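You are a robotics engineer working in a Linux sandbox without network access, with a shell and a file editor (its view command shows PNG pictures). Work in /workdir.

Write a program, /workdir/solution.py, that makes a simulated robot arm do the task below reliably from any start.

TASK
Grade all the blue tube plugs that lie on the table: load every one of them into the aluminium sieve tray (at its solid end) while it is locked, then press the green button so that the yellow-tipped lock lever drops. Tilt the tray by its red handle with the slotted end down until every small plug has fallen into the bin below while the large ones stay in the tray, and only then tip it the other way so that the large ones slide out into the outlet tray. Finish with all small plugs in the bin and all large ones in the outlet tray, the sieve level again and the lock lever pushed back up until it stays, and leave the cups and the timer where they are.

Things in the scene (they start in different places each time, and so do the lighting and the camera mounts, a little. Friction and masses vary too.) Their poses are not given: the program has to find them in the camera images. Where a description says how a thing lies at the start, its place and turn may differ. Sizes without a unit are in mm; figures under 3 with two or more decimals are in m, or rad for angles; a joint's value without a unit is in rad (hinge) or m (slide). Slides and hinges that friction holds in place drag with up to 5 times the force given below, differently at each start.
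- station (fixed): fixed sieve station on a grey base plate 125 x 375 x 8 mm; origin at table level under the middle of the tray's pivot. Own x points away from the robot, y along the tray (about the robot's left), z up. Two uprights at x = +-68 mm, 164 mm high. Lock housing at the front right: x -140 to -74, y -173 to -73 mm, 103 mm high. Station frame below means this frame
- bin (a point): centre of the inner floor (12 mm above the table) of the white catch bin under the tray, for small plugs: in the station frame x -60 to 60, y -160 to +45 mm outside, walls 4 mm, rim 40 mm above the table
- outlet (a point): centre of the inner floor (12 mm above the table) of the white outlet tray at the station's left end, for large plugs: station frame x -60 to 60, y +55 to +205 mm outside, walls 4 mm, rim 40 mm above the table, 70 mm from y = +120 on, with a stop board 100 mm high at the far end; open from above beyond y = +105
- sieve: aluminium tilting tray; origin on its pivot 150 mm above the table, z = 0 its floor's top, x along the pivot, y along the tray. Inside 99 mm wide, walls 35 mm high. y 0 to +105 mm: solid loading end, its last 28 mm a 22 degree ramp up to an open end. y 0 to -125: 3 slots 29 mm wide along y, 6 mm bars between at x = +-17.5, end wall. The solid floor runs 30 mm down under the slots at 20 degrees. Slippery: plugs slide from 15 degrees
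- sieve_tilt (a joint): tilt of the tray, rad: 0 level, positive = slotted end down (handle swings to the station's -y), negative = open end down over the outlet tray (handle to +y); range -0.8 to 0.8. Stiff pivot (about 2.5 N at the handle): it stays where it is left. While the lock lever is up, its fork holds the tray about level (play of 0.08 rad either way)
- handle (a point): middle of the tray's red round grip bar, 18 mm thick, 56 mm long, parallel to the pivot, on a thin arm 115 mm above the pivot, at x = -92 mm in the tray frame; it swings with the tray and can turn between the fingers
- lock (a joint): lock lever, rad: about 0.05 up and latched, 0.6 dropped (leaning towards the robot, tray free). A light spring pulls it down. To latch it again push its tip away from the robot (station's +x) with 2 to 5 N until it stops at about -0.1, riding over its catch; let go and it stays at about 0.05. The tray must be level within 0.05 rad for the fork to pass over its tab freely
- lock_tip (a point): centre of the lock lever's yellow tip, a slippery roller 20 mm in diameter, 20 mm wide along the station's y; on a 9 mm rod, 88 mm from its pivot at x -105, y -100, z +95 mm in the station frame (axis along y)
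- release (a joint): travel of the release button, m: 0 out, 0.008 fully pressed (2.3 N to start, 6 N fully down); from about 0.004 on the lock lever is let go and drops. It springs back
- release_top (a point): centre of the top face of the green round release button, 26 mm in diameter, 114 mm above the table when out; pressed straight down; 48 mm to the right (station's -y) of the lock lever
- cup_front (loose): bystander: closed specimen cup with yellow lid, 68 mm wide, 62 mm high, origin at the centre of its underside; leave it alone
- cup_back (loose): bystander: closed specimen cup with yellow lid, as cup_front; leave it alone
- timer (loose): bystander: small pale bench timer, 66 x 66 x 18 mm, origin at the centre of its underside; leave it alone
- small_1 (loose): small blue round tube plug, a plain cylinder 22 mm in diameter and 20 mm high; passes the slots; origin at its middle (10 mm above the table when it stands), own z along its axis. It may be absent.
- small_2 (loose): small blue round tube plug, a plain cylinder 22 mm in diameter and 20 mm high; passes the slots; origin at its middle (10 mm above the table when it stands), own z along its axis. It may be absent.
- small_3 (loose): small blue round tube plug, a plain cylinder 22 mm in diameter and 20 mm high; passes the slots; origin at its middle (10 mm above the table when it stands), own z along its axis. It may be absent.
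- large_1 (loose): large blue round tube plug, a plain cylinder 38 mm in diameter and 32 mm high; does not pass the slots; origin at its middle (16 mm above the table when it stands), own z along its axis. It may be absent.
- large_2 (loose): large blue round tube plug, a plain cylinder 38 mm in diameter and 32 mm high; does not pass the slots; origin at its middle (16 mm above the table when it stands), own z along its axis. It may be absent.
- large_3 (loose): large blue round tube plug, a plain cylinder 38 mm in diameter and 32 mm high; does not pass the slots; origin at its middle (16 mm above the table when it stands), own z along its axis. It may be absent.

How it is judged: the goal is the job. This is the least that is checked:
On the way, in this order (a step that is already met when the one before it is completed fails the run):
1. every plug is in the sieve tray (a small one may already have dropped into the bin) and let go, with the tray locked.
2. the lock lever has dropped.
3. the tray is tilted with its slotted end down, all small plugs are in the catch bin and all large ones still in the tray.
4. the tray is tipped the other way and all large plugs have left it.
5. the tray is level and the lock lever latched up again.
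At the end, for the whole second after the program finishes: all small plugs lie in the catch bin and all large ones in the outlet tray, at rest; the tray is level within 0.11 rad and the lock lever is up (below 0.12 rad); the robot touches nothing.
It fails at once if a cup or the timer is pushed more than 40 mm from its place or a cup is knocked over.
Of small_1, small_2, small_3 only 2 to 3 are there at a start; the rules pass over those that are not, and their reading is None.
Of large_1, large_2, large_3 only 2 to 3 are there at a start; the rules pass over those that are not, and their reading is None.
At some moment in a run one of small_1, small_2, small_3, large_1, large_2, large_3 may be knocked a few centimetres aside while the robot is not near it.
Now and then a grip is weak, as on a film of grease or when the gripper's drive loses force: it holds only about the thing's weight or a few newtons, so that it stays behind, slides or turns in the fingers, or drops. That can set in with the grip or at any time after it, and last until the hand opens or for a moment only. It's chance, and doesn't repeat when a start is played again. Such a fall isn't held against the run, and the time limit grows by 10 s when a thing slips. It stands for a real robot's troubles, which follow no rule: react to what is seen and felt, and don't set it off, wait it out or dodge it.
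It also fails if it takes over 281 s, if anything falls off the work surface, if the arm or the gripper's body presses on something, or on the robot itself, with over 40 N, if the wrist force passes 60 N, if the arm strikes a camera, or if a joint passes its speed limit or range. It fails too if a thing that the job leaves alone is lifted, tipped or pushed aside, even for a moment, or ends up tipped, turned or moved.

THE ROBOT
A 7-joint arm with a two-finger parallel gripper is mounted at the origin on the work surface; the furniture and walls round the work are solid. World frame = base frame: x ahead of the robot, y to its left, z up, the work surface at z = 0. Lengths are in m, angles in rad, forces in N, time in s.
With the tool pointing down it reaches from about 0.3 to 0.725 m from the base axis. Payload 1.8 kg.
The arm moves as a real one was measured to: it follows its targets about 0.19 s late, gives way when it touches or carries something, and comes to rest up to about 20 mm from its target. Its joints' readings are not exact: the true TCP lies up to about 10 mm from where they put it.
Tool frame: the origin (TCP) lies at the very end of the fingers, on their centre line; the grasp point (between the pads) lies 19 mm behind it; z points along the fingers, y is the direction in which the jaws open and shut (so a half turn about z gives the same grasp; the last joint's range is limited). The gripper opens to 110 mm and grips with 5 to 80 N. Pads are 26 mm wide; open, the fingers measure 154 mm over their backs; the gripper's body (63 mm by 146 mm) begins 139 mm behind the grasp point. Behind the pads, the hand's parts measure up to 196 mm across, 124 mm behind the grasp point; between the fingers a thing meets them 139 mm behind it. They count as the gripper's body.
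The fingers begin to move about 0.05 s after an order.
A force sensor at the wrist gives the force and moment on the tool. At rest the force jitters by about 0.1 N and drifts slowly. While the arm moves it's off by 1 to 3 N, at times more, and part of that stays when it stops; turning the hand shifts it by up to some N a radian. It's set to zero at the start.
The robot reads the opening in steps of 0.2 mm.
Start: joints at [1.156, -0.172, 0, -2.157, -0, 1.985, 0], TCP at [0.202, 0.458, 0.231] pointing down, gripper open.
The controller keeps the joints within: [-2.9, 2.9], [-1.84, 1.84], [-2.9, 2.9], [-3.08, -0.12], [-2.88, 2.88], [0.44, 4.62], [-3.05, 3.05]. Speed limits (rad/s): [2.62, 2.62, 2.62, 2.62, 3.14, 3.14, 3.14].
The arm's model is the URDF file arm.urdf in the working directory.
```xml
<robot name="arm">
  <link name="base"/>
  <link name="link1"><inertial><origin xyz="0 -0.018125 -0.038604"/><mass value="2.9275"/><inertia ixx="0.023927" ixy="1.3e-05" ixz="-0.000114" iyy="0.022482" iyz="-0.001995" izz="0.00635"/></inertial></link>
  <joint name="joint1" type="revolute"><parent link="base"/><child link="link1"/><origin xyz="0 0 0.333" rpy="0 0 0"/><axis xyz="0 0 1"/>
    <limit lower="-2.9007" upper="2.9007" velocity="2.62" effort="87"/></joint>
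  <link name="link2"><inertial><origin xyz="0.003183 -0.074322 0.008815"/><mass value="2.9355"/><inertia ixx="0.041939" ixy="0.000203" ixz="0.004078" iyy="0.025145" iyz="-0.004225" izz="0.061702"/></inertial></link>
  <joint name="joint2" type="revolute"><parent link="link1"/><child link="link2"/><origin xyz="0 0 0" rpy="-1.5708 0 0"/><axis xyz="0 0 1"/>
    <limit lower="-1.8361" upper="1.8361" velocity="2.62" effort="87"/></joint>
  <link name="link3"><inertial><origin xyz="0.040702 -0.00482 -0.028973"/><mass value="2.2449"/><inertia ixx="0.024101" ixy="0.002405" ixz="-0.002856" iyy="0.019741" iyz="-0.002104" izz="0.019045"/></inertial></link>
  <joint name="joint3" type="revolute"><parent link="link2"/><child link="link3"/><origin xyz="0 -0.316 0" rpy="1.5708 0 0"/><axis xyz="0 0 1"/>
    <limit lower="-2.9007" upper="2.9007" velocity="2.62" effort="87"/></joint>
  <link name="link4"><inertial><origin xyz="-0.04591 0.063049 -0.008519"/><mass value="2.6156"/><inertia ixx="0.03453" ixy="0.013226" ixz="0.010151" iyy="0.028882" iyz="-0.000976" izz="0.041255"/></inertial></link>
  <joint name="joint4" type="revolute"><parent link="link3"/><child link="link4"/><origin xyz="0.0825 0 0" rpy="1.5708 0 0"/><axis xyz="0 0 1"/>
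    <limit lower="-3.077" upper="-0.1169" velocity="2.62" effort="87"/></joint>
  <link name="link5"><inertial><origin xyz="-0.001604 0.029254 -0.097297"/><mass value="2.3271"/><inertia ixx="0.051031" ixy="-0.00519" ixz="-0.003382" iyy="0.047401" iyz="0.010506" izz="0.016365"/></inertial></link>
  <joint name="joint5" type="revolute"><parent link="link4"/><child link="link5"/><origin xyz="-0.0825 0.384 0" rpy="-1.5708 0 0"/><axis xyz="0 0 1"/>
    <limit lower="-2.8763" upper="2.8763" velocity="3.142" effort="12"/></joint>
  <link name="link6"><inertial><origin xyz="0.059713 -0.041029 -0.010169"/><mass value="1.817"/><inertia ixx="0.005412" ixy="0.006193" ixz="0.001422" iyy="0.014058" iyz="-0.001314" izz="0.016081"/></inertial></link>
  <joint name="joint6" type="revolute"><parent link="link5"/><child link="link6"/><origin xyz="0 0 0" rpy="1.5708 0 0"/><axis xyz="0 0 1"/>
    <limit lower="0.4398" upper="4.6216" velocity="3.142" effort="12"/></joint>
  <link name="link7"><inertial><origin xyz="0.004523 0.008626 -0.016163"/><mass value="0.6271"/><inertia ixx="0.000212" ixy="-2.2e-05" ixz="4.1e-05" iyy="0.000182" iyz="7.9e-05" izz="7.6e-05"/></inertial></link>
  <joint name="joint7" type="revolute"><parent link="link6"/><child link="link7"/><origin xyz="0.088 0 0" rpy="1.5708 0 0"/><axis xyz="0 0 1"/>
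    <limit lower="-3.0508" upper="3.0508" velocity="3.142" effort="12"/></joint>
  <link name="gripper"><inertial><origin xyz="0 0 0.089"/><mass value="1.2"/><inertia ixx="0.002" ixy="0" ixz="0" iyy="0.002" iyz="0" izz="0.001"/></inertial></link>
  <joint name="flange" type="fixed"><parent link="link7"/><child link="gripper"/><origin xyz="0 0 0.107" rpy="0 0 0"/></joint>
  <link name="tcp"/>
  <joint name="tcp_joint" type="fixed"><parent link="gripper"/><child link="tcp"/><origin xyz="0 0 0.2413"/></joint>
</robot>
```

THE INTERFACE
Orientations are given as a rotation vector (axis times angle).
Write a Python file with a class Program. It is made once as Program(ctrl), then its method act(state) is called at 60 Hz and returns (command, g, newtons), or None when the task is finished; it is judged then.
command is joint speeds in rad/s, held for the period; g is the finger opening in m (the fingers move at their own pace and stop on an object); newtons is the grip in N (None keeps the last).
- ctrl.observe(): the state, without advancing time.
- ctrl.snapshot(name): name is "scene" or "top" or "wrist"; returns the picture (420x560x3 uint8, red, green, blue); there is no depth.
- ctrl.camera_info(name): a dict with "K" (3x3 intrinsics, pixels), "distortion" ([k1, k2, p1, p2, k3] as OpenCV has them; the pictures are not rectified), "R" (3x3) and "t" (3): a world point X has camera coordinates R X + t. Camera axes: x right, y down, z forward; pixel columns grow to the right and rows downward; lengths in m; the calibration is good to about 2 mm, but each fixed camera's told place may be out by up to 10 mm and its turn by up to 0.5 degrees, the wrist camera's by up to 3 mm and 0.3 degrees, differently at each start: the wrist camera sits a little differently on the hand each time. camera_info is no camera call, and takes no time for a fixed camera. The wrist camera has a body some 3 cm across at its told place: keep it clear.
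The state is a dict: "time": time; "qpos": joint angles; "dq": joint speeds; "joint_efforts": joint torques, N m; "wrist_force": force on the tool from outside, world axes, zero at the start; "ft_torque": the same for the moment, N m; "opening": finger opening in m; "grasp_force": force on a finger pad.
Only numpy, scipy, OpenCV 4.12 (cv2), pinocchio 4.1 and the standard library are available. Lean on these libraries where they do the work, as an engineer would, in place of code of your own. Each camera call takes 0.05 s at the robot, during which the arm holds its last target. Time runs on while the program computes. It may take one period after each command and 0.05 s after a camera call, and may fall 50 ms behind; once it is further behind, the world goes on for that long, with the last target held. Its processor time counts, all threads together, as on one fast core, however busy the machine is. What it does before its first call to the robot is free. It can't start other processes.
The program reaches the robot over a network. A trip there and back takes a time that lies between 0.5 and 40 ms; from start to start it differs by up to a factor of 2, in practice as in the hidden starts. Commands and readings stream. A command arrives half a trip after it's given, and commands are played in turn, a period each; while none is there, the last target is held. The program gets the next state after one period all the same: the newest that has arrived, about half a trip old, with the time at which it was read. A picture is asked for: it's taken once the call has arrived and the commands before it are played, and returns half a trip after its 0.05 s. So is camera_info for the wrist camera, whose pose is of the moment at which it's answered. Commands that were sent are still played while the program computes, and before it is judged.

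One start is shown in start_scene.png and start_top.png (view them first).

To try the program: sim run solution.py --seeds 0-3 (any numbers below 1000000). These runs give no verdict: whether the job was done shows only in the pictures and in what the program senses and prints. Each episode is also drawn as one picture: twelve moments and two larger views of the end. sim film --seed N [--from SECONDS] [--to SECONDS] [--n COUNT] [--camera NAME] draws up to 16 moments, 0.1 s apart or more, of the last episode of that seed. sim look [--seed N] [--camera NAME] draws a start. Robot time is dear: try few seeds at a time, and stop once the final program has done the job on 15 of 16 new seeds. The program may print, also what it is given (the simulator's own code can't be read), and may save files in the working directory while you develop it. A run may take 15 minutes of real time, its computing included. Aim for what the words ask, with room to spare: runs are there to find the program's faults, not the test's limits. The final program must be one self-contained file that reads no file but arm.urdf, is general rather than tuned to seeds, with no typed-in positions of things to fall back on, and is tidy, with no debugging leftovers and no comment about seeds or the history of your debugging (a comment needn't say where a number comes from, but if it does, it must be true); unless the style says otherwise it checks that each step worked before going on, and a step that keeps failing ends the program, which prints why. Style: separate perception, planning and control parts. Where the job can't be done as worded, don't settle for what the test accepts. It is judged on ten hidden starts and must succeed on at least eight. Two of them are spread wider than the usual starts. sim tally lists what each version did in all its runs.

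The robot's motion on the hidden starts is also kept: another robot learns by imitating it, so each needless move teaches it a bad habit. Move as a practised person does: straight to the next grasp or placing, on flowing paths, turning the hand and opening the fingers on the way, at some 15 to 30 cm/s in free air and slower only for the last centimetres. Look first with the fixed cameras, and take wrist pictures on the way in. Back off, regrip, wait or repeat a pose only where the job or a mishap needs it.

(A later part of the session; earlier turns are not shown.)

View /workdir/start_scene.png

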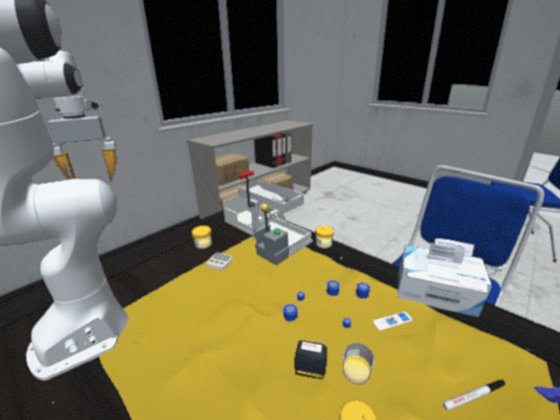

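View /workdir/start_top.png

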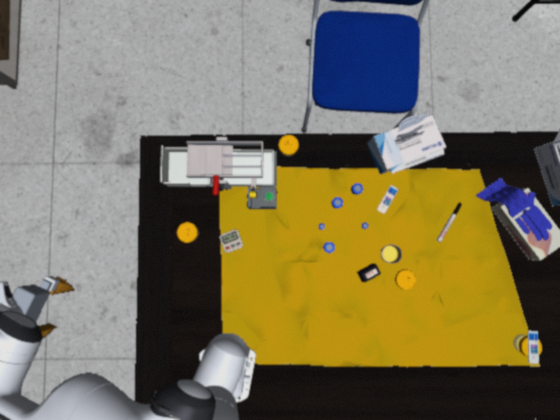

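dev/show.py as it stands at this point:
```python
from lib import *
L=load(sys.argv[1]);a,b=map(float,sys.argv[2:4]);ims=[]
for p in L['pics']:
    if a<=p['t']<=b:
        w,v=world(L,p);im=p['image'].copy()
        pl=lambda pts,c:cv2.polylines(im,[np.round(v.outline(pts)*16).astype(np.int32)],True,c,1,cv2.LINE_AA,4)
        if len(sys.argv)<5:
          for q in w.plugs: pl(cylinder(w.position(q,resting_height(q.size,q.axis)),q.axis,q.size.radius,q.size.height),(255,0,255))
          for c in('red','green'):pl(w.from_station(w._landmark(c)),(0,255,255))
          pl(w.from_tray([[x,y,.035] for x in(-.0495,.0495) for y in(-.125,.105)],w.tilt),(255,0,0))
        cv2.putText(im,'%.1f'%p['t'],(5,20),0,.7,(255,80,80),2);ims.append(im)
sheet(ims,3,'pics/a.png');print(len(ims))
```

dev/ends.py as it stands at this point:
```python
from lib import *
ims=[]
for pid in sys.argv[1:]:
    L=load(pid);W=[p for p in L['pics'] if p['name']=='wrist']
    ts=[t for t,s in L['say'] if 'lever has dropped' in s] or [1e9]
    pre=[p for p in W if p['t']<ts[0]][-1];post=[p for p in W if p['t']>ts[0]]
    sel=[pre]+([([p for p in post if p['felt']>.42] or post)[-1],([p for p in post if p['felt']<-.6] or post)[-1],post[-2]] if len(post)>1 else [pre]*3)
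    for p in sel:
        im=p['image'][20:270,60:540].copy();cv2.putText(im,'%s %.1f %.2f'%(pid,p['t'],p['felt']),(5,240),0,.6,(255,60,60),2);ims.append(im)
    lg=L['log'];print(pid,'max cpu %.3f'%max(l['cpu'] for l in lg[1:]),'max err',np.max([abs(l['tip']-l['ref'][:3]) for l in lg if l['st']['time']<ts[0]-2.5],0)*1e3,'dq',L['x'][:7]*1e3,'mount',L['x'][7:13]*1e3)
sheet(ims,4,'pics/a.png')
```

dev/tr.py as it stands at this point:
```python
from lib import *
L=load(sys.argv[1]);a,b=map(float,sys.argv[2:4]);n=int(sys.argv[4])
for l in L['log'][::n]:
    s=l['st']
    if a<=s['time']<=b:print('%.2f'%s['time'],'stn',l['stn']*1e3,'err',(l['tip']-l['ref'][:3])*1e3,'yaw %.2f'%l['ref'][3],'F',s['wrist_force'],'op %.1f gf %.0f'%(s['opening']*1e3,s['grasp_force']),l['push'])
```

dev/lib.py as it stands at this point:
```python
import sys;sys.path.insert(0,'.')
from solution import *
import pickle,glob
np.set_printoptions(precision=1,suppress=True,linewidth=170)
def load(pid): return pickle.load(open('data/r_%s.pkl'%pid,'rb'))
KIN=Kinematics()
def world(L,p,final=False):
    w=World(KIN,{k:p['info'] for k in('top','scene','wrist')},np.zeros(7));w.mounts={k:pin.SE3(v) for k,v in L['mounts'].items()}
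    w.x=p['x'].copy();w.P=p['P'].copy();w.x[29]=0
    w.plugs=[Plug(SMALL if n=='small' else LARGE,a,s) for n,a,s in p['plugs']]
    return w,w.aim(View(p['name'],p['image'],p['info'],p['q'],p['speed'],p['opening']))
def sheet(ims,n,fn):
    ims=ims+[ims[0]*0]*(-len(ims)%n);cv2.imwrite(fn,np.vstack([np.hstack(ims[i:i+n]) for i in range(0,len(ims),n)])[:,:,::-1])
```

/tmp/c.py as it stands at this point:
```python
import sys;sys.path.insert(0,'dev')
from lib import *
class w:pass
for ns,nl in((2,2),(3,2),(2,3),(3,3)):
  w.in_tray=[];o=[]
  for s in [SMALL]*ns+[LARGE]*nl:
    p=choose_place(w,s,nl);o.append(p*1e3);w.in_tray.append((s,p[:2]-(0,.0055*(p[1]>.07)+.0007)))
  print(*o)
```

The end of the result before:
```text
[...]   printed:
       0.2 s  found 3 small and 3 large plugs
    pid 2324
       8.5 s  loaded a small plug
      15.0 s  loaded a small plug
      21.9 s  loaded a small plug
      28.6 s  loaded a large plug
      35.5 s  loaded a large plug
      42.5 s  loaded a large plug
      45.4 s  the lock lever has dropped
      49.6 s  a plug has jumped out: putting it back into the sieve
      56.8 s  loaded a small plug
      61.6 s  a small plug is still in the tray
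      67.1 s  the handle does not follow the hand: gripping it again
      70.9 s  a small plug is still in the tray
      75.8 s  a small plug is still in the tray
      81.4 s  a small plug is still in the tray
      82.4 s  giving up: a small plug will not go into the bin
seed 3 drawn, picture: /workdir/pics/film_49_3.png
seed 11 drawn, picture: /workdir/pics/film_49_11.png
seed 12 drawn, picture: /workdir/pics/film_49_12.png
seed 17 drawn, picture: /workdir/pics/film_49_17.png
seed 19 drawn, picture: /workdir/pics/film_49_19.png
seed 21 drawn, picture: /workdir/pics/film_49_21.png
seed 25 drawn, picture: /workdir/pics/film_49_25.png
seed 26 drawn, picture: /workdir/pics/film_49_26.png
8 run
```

```bash
cd /workdir; python3 dev/show.py 2324 45 83 raw; cp pics/a.png pics/b.png; python3 dev/show.py 2260 36.5 41.5; cp pics/a.png pics/c.png; python3 dev/ends.py 2259 2258 2260 2262 2293 2306 2314 >/dev/null
```

View /workdir/pics/a.png

View /workdir/pics/b.png

View /workdir/pics/c.png

```text
25
3
```

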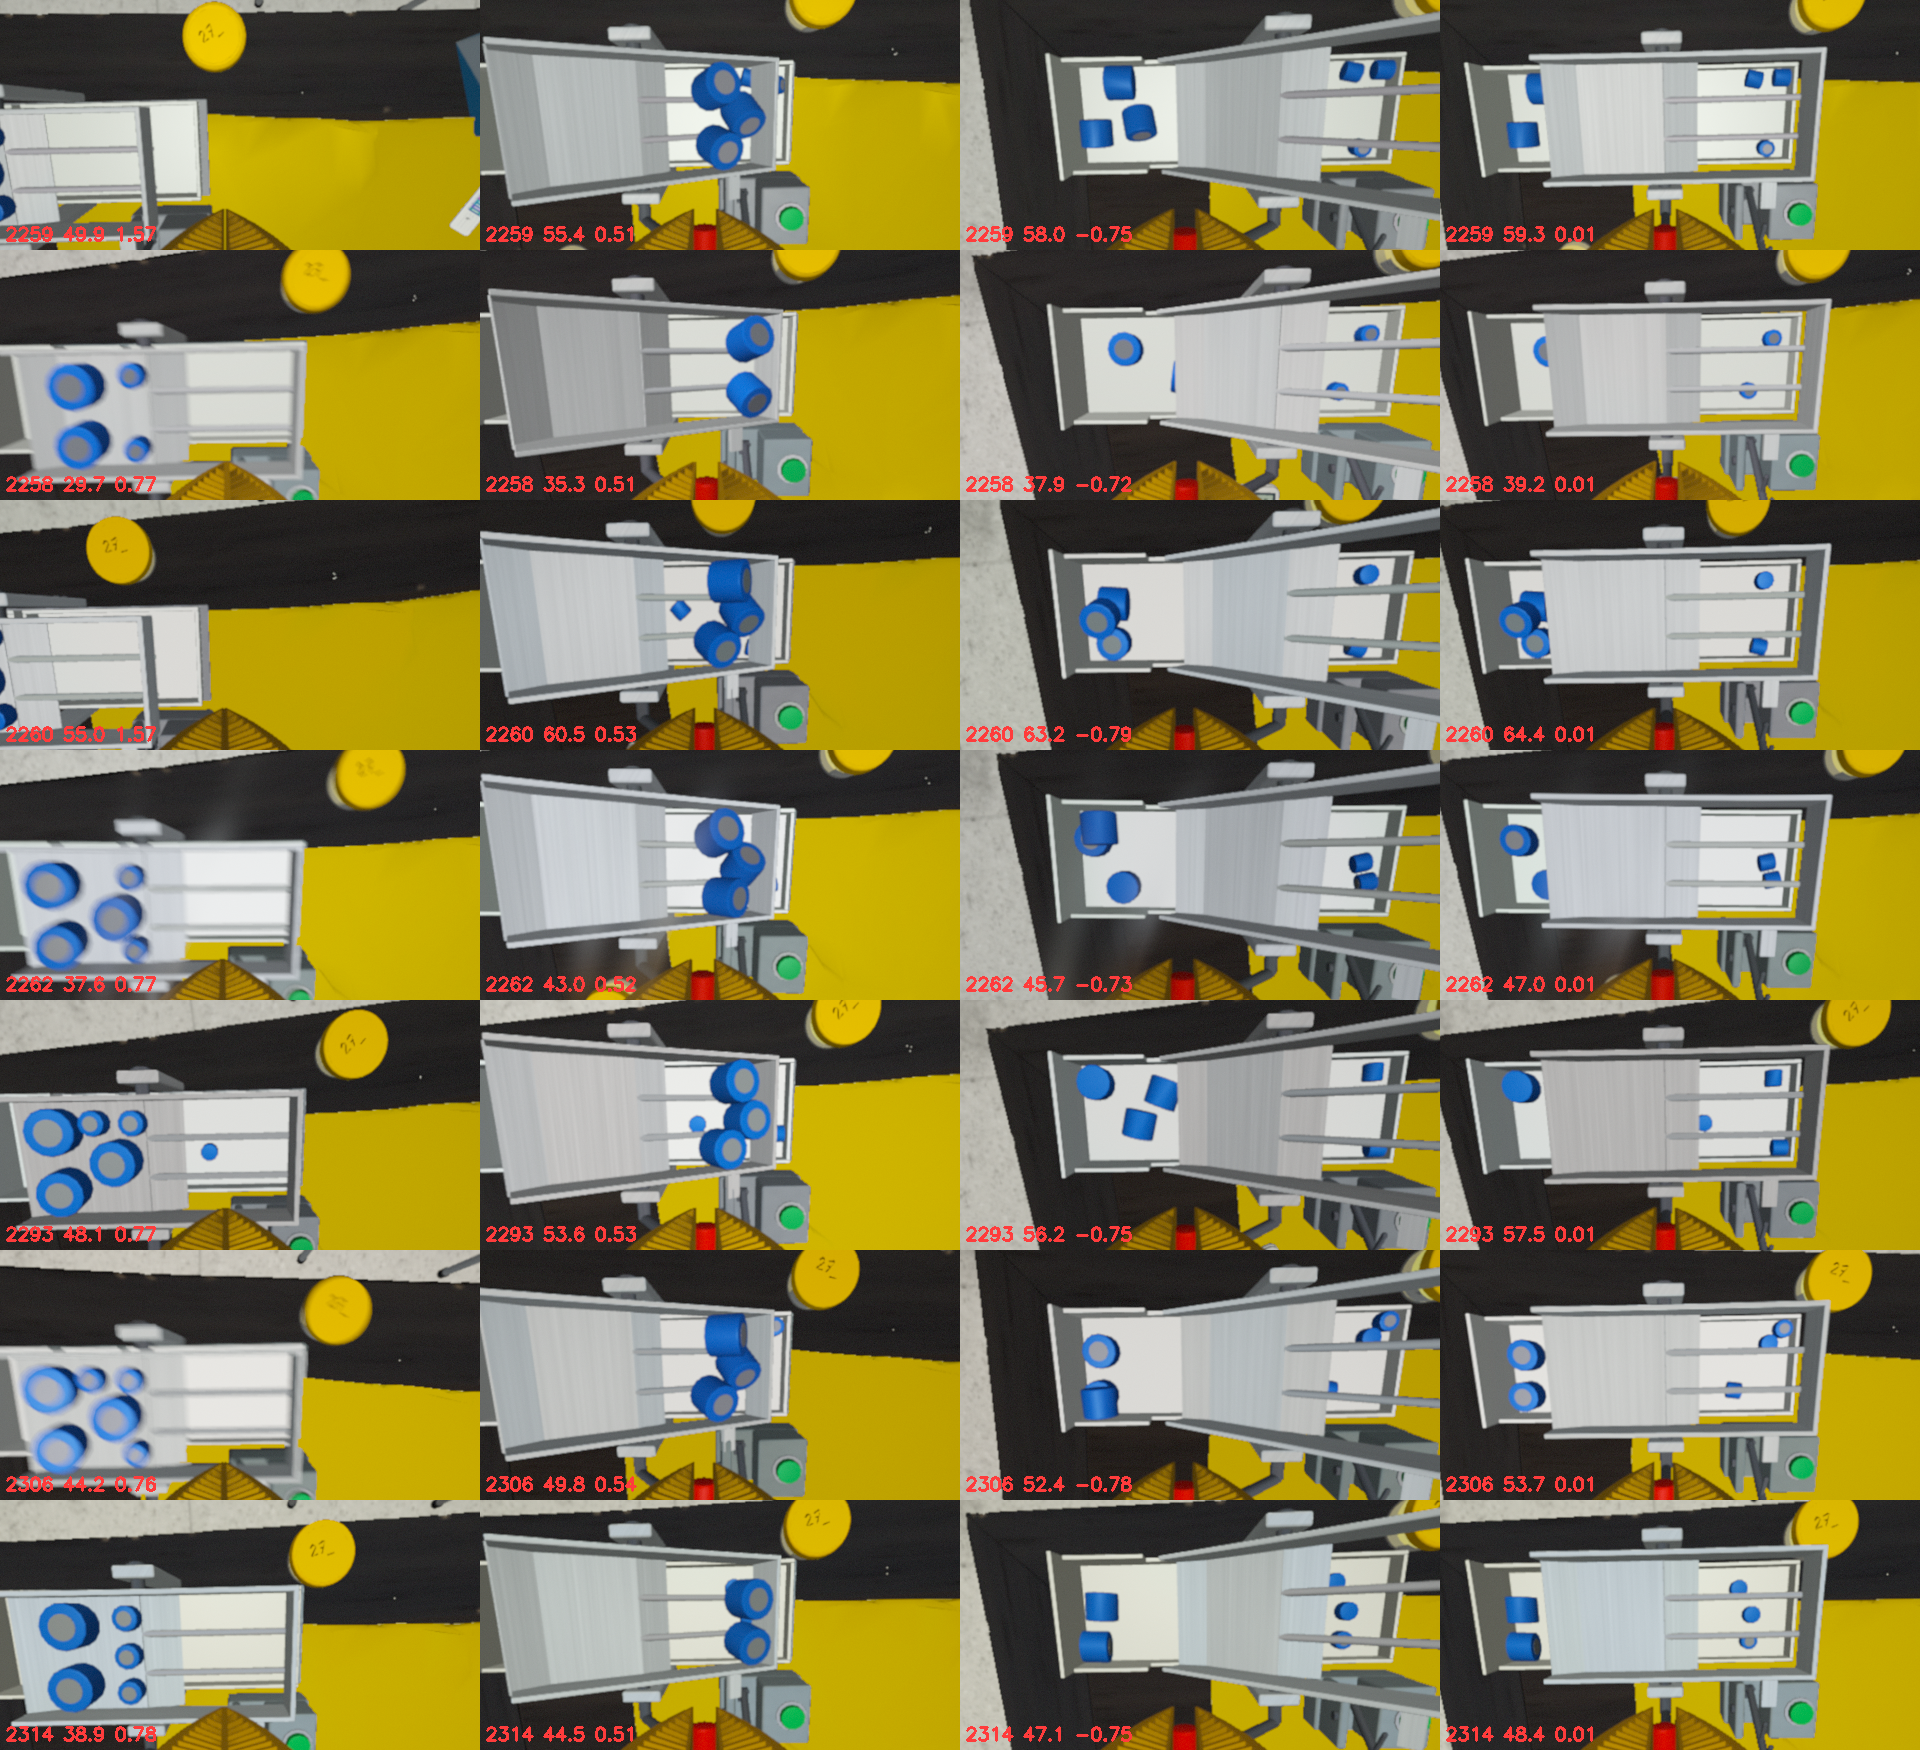

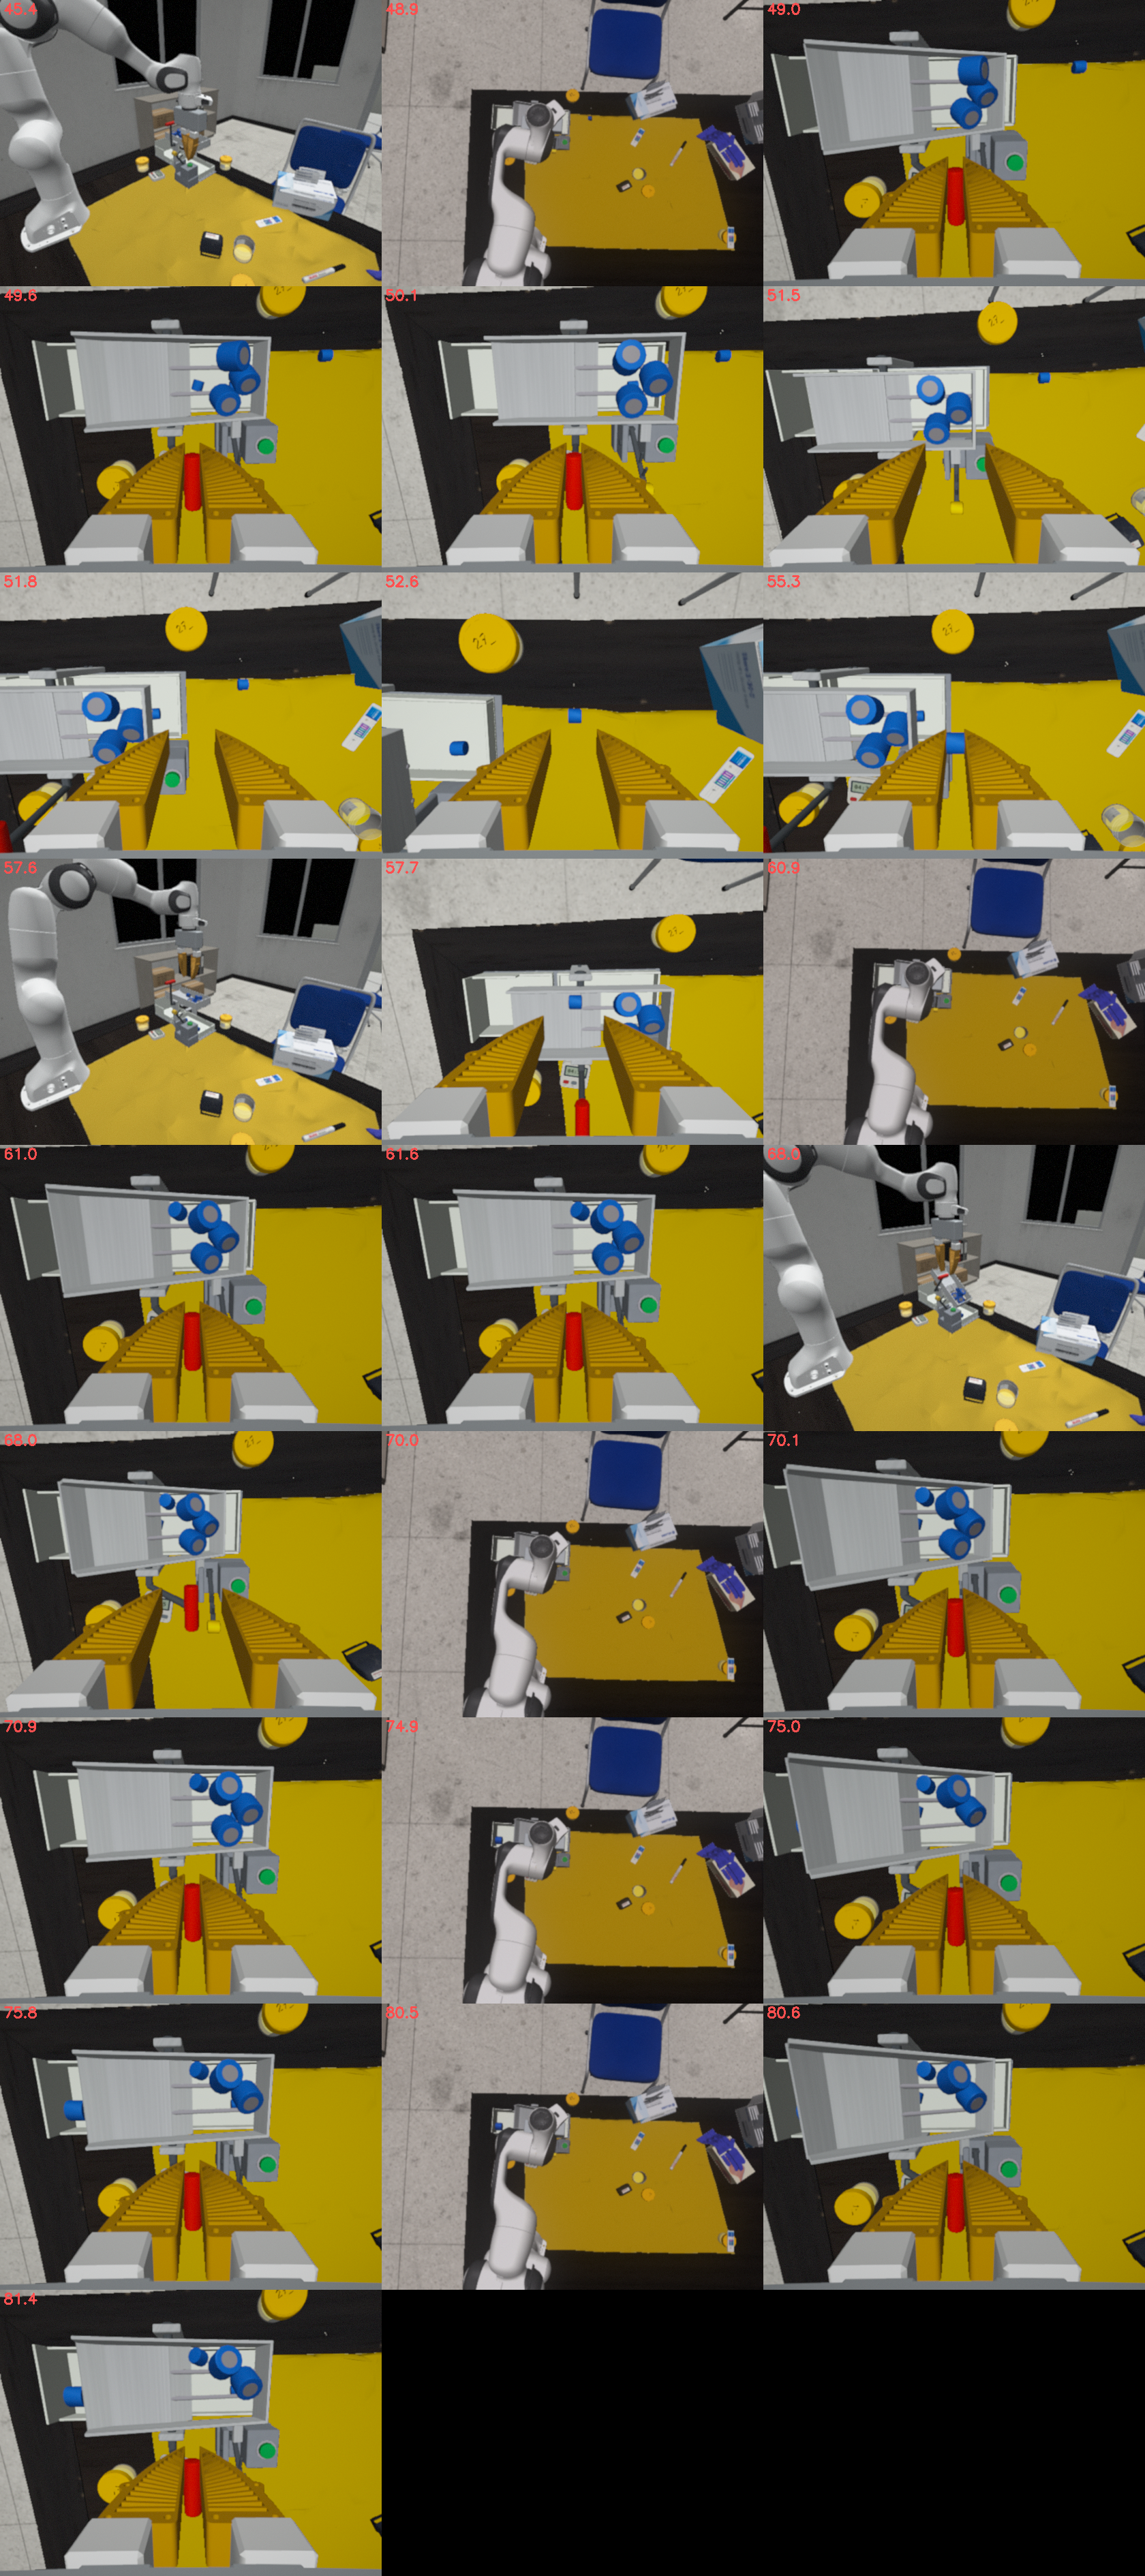

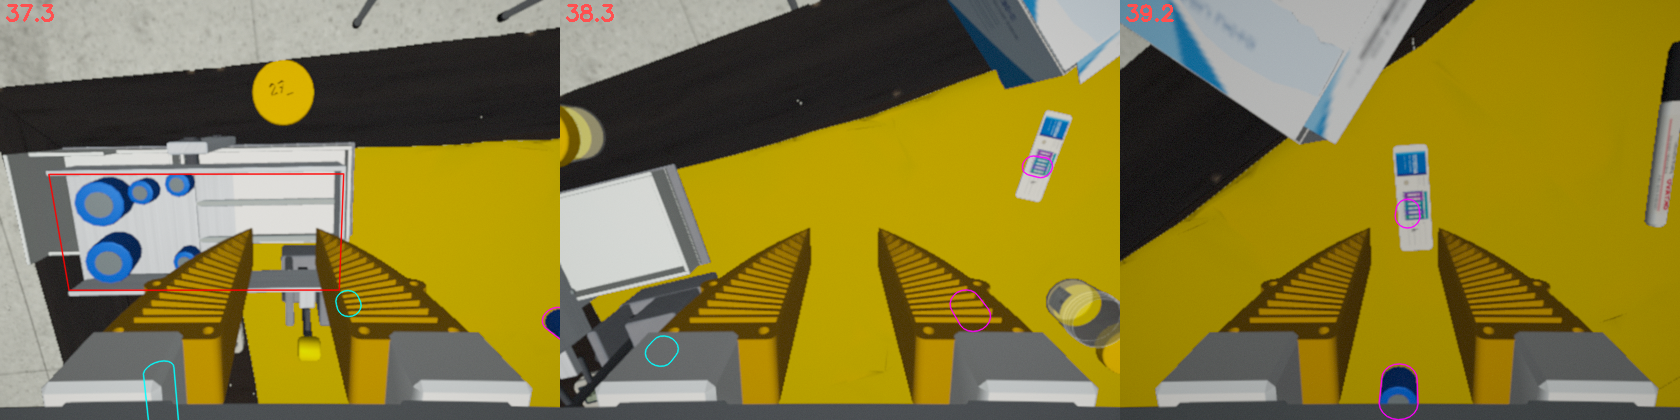

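```bash
cd /workdir; python3 dev/tr.py 2324 47.0 48.8 6; sim film --seed 25 --from 47.6 --to 48.75 --n 12 --camera wrist; cp $(ls -t pics/part_*_25.png|head -1) /tmp/f1.png; cat > /tmp/c.py <<'E'
import sys;sys.path.insert(0,'dev')
from lib import *
import collections
R=collections.defaultdict(list)
for f in glob.glob('data/r_2*.pkl')+glob.glob('data/r_17*.pkl'):
  L=pickle.load(open(f,'rb'))
  for p in L['pics'][1:]:
    if p['name']=='scene':continue
    w,v=world(L,p);close=p['name']=='wrist';blue=v.mask('blue' if close else 'blurred blue');bl=v.blind()
    for c in cv2.findContours(blue,cv2.RETR_EXTERNAL,cv2.CHAIN_APPROX_NONE)[0]:
        if len(c)<(20 if close else 8):continue
        o=pixel_hull(c);x=v.at_height(centroid(o),.015)[0];body=paint(blue.shape,[o])
        if np.hypot(*x[:2])>.8 or w.to_station(x)[1]>-.2 or (body&bl).any() or v.opening<.04 and close:continue
        h,s,b,_=cv2.mean(v.hsv,body&blue);sur=paint(blue.shape,[o],3)-paint(blue.shape,[o],1)
        plug=x[1]>-.515 and x[0]<.635
        if h>103:R[p['name'],plug].append((h,s,b,100*cv2.mean(v.mask('pale'),sur)[0],100*cv2.mean(blue,body)[0]))
for f in glob.glob('data/p*.pkl'):
    d=pickle.load(open(f,'rb'));v=View('top',*d['top']);v.pose=pin.SE3(d['top'][1]['R'],d['top'][1]['t']).inverse();blue=v.mask('blurred blue')
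    for o in v.blobs('blurred blue'):
        x=v.at_height(centroid(o),.015)[0];body=paint(blue.shape,[o])
        if np.hypot(*x[:2])>.8 or x[1]>-.2:continue
        h,s,b,_=cv2.mean(v.hsv,body&blue);sur=paint(blue.shape,[o],3)-paint(blue.shape,[o],1)
        plug=not(x[0]>.615 and x[1]<-.45 or np.hypot(x[0]-.53,x[1]+.55)<.04)
        if h>103:R['top0',plug].append((h,s,b,100*cv2.mean(v.mask('pale'),sur)[0],100*cv2.mean(blue,body)[0]))
for k,a in sorted(R.items()):print(k,len(a));print(np.percentile(a,[0,2,50,98,100],axis=0).T)
E
python3 /tmp/c.py
```

View /tmp/f1.png

```text
47.04 stn [-70.   -0.3 245.6] err [-0.  -0.3 -0.4] yaw -0.05 F [-0. -0. -0.] op 34.0 gf 0 [-0.   0.2 -0. ]
47.14 stn [-70.    0.5 245.6] err [ 0.   0.5 -0.4] yaw -0.05 F [-0.2 -1.2  0.6] op 14.8 gf 30 [-0.   0.2 -0. ]
47.24 stn [-70.    0.4 245.6] err [ 0.   0.4 -0.4] yaw -0.05 F [-0.3 -0.5  0.5] op 14.8 gf 30 [-0.   0.2 -0. ]
47.34 stn [-70.    0.2 245.6] err [ 0.   0.9 -0.4] yaw -0.05 F [-0.   2.6  0.5] op 14.8 gf 30 [-0.   0.2 -0. ]
47.44 stn [-70.   -0.2 245.6] err [ 0.1  3.3 -0.3] yaw -0.05 F [0.3 7.  0.3] op 14.8 gf 30 [-0.   0.2 -0. ]
47.54 stn [-70.   -0.4 245.6] err [ 0.4  7.6 -0.1] yaw -0.05 F [0.1 9.4 0.5] op 14.8 gf 30 [-0.   0.2 -0. ]
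47.64 stn [-70.   -3.  245.6] err [ 0.6 10.1  0.4] yaw -0.05 F [ 0.4 11.3  0.8] op 14.8 gf 30 [-0.   0.2 -0. ]
47.74 stn [-69.8  -8.6 245.6] err [0.7 9.7 1.1] yaw -0.05 F [-0.2 11.7  0.5] op 14.8 gf 30 [-0.   0.2 -0. ]
47.84 stn [-69.7 -16.1 244.8] err [0.7 7.2 1.2] yaw -0.05 F [ 0.2 11.6  1.7] op 14.8 gf 30 [-0.   0.2 -0. ]
47.94 stn [-69.6 -23.9 244. ] err [0.6 4.4 1.5] yaw -0.05 F [ 0.6 11.5  0.9] op 14.8 gf 30 [-0.   0.2 -0. ]
48.04 stn [-69.5 -31.  242.8] err [0.7 2.4 1.8] yaw -0.05 F [ 0.4 10.7  2.1] op 14.8 gf 30 [-0.   0.2 -0. ]
48.14 stn [-69.4 -36.9 241.4] err [0.7 1.3 1.9] yaw -0.05 F [ 0.8 11.2  2.5] op 14.8 gf 30 [-0.   0.2 -0. ]
48.24 stn [-69.3 -42.5 239.6] err [0.7 0.6 2. ] yaw -0.05 F [ 0.5 10.9  2.9] op 14.8 gf 30 [-0.   0.2 -0. ]
48.34 stn [-69.2 -48.5 237. ] err [ 0.7 -0.9  1.3] yaw -0.05 F [1.1 9.4 1.3] op 14.8 gf 30 [-0.   0.2 -0. ]
48.44 stn [-69.2 -54.1 234. ] err [ 0.6 -3.4 -0.2] yaw -0.05 F [1.5 7.7 1.4] op 14.8 gf 30 [-0.   0.2 -0. ]
48.54 stn [-69.2 -57.2 232. ] err [ 0.5 -5.3 -1.6] yaw -0.05 F [1.6 7.2 1.8] op 14.8 gf 30 [-0.   0.2 -0. ]
48.64 stn [-69.2 -57.3 231.6] err [ 0.5 -5.2 -1.9] yaw -0.05 F [0.5 1.9 2.3] op 14.8 gf 30 [-0.   0.2 -0. ]
48.74 stn [-69.1 -57.1 231.6] err [ 0.6 -5.1 -1.9] yaw -0.05 F [ 0.5 -0.4  0.8] op 14.8 gf 30 [-0.   0.2 -0. ]
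picture: /workdir/pics/part_3_25.png
('top', np.False_) 92
[[106.3 106.8 108.5 110.2 110.6]
 [ 73.1  73.4 106.  136.6 137.8]
 [125.6 131.3 159.  195.6 202.1]
 [ 15.8  16.1  30.5  48.4  50. ]
 [ 60.   60.3  72.   87.   87.7]]
('top', np.True_) 4
[[113.2 113.2 113.5 114.9 115. ]
 [120.4 120.4 123.3 145.1 146.3]
 [121.7 124.2 164.1 164.4 164.4]
 [  0.    0.    0.    0.    0. ]
 [ 56.1  56.9  70.8  72.4  72.4]]
('top0', False) 63
[[106.2 106.6 108.4 110.1 110.1]
 [ 59.3  73.1  96.7 135.8 136.2]
 [146.7 149.9 175.  206.9 208.1]
 [ 14.4  16.2  24.7  54.1  54.7]
 [ 54.7  58.6  72.1  86.8  87.7]]
('top0', True) 163
[[108.5 111.8 114.2 117.9 119.1]
 [ 60.4  69.3 103.7 136.8 145.2]
 [120.2 127.6 165.8 197.3 207.1]
 [  0.    0.    0.    0.   50. ]
 [ 45.9  56.2  72.4  88.8 100. ]]
('wrist', np.False_) 288
[[103.  103.1 109.3 113.4 114.2]
 [ 66.5  73.6  92.4 198.5 202. ]
 [126.2 130.1 165.7 191.7 195.5]
 [ 19.8  30.4  55.1  75.5  89.8]
 [ 20.3  29.8  51.8  89.8 100. ]]
('wrist', np.True_) 384
[[106.8 106.9 108.3 112.6 113.4]
 [108.8 117.7 181.9 216.7 226.4]
 [109.1 129.1 161.  196.3 220.2]
 [  0.    0.    0.   10.9  23.4]
 [ 45.   60.9  69.6  78.5  95.2]]
```

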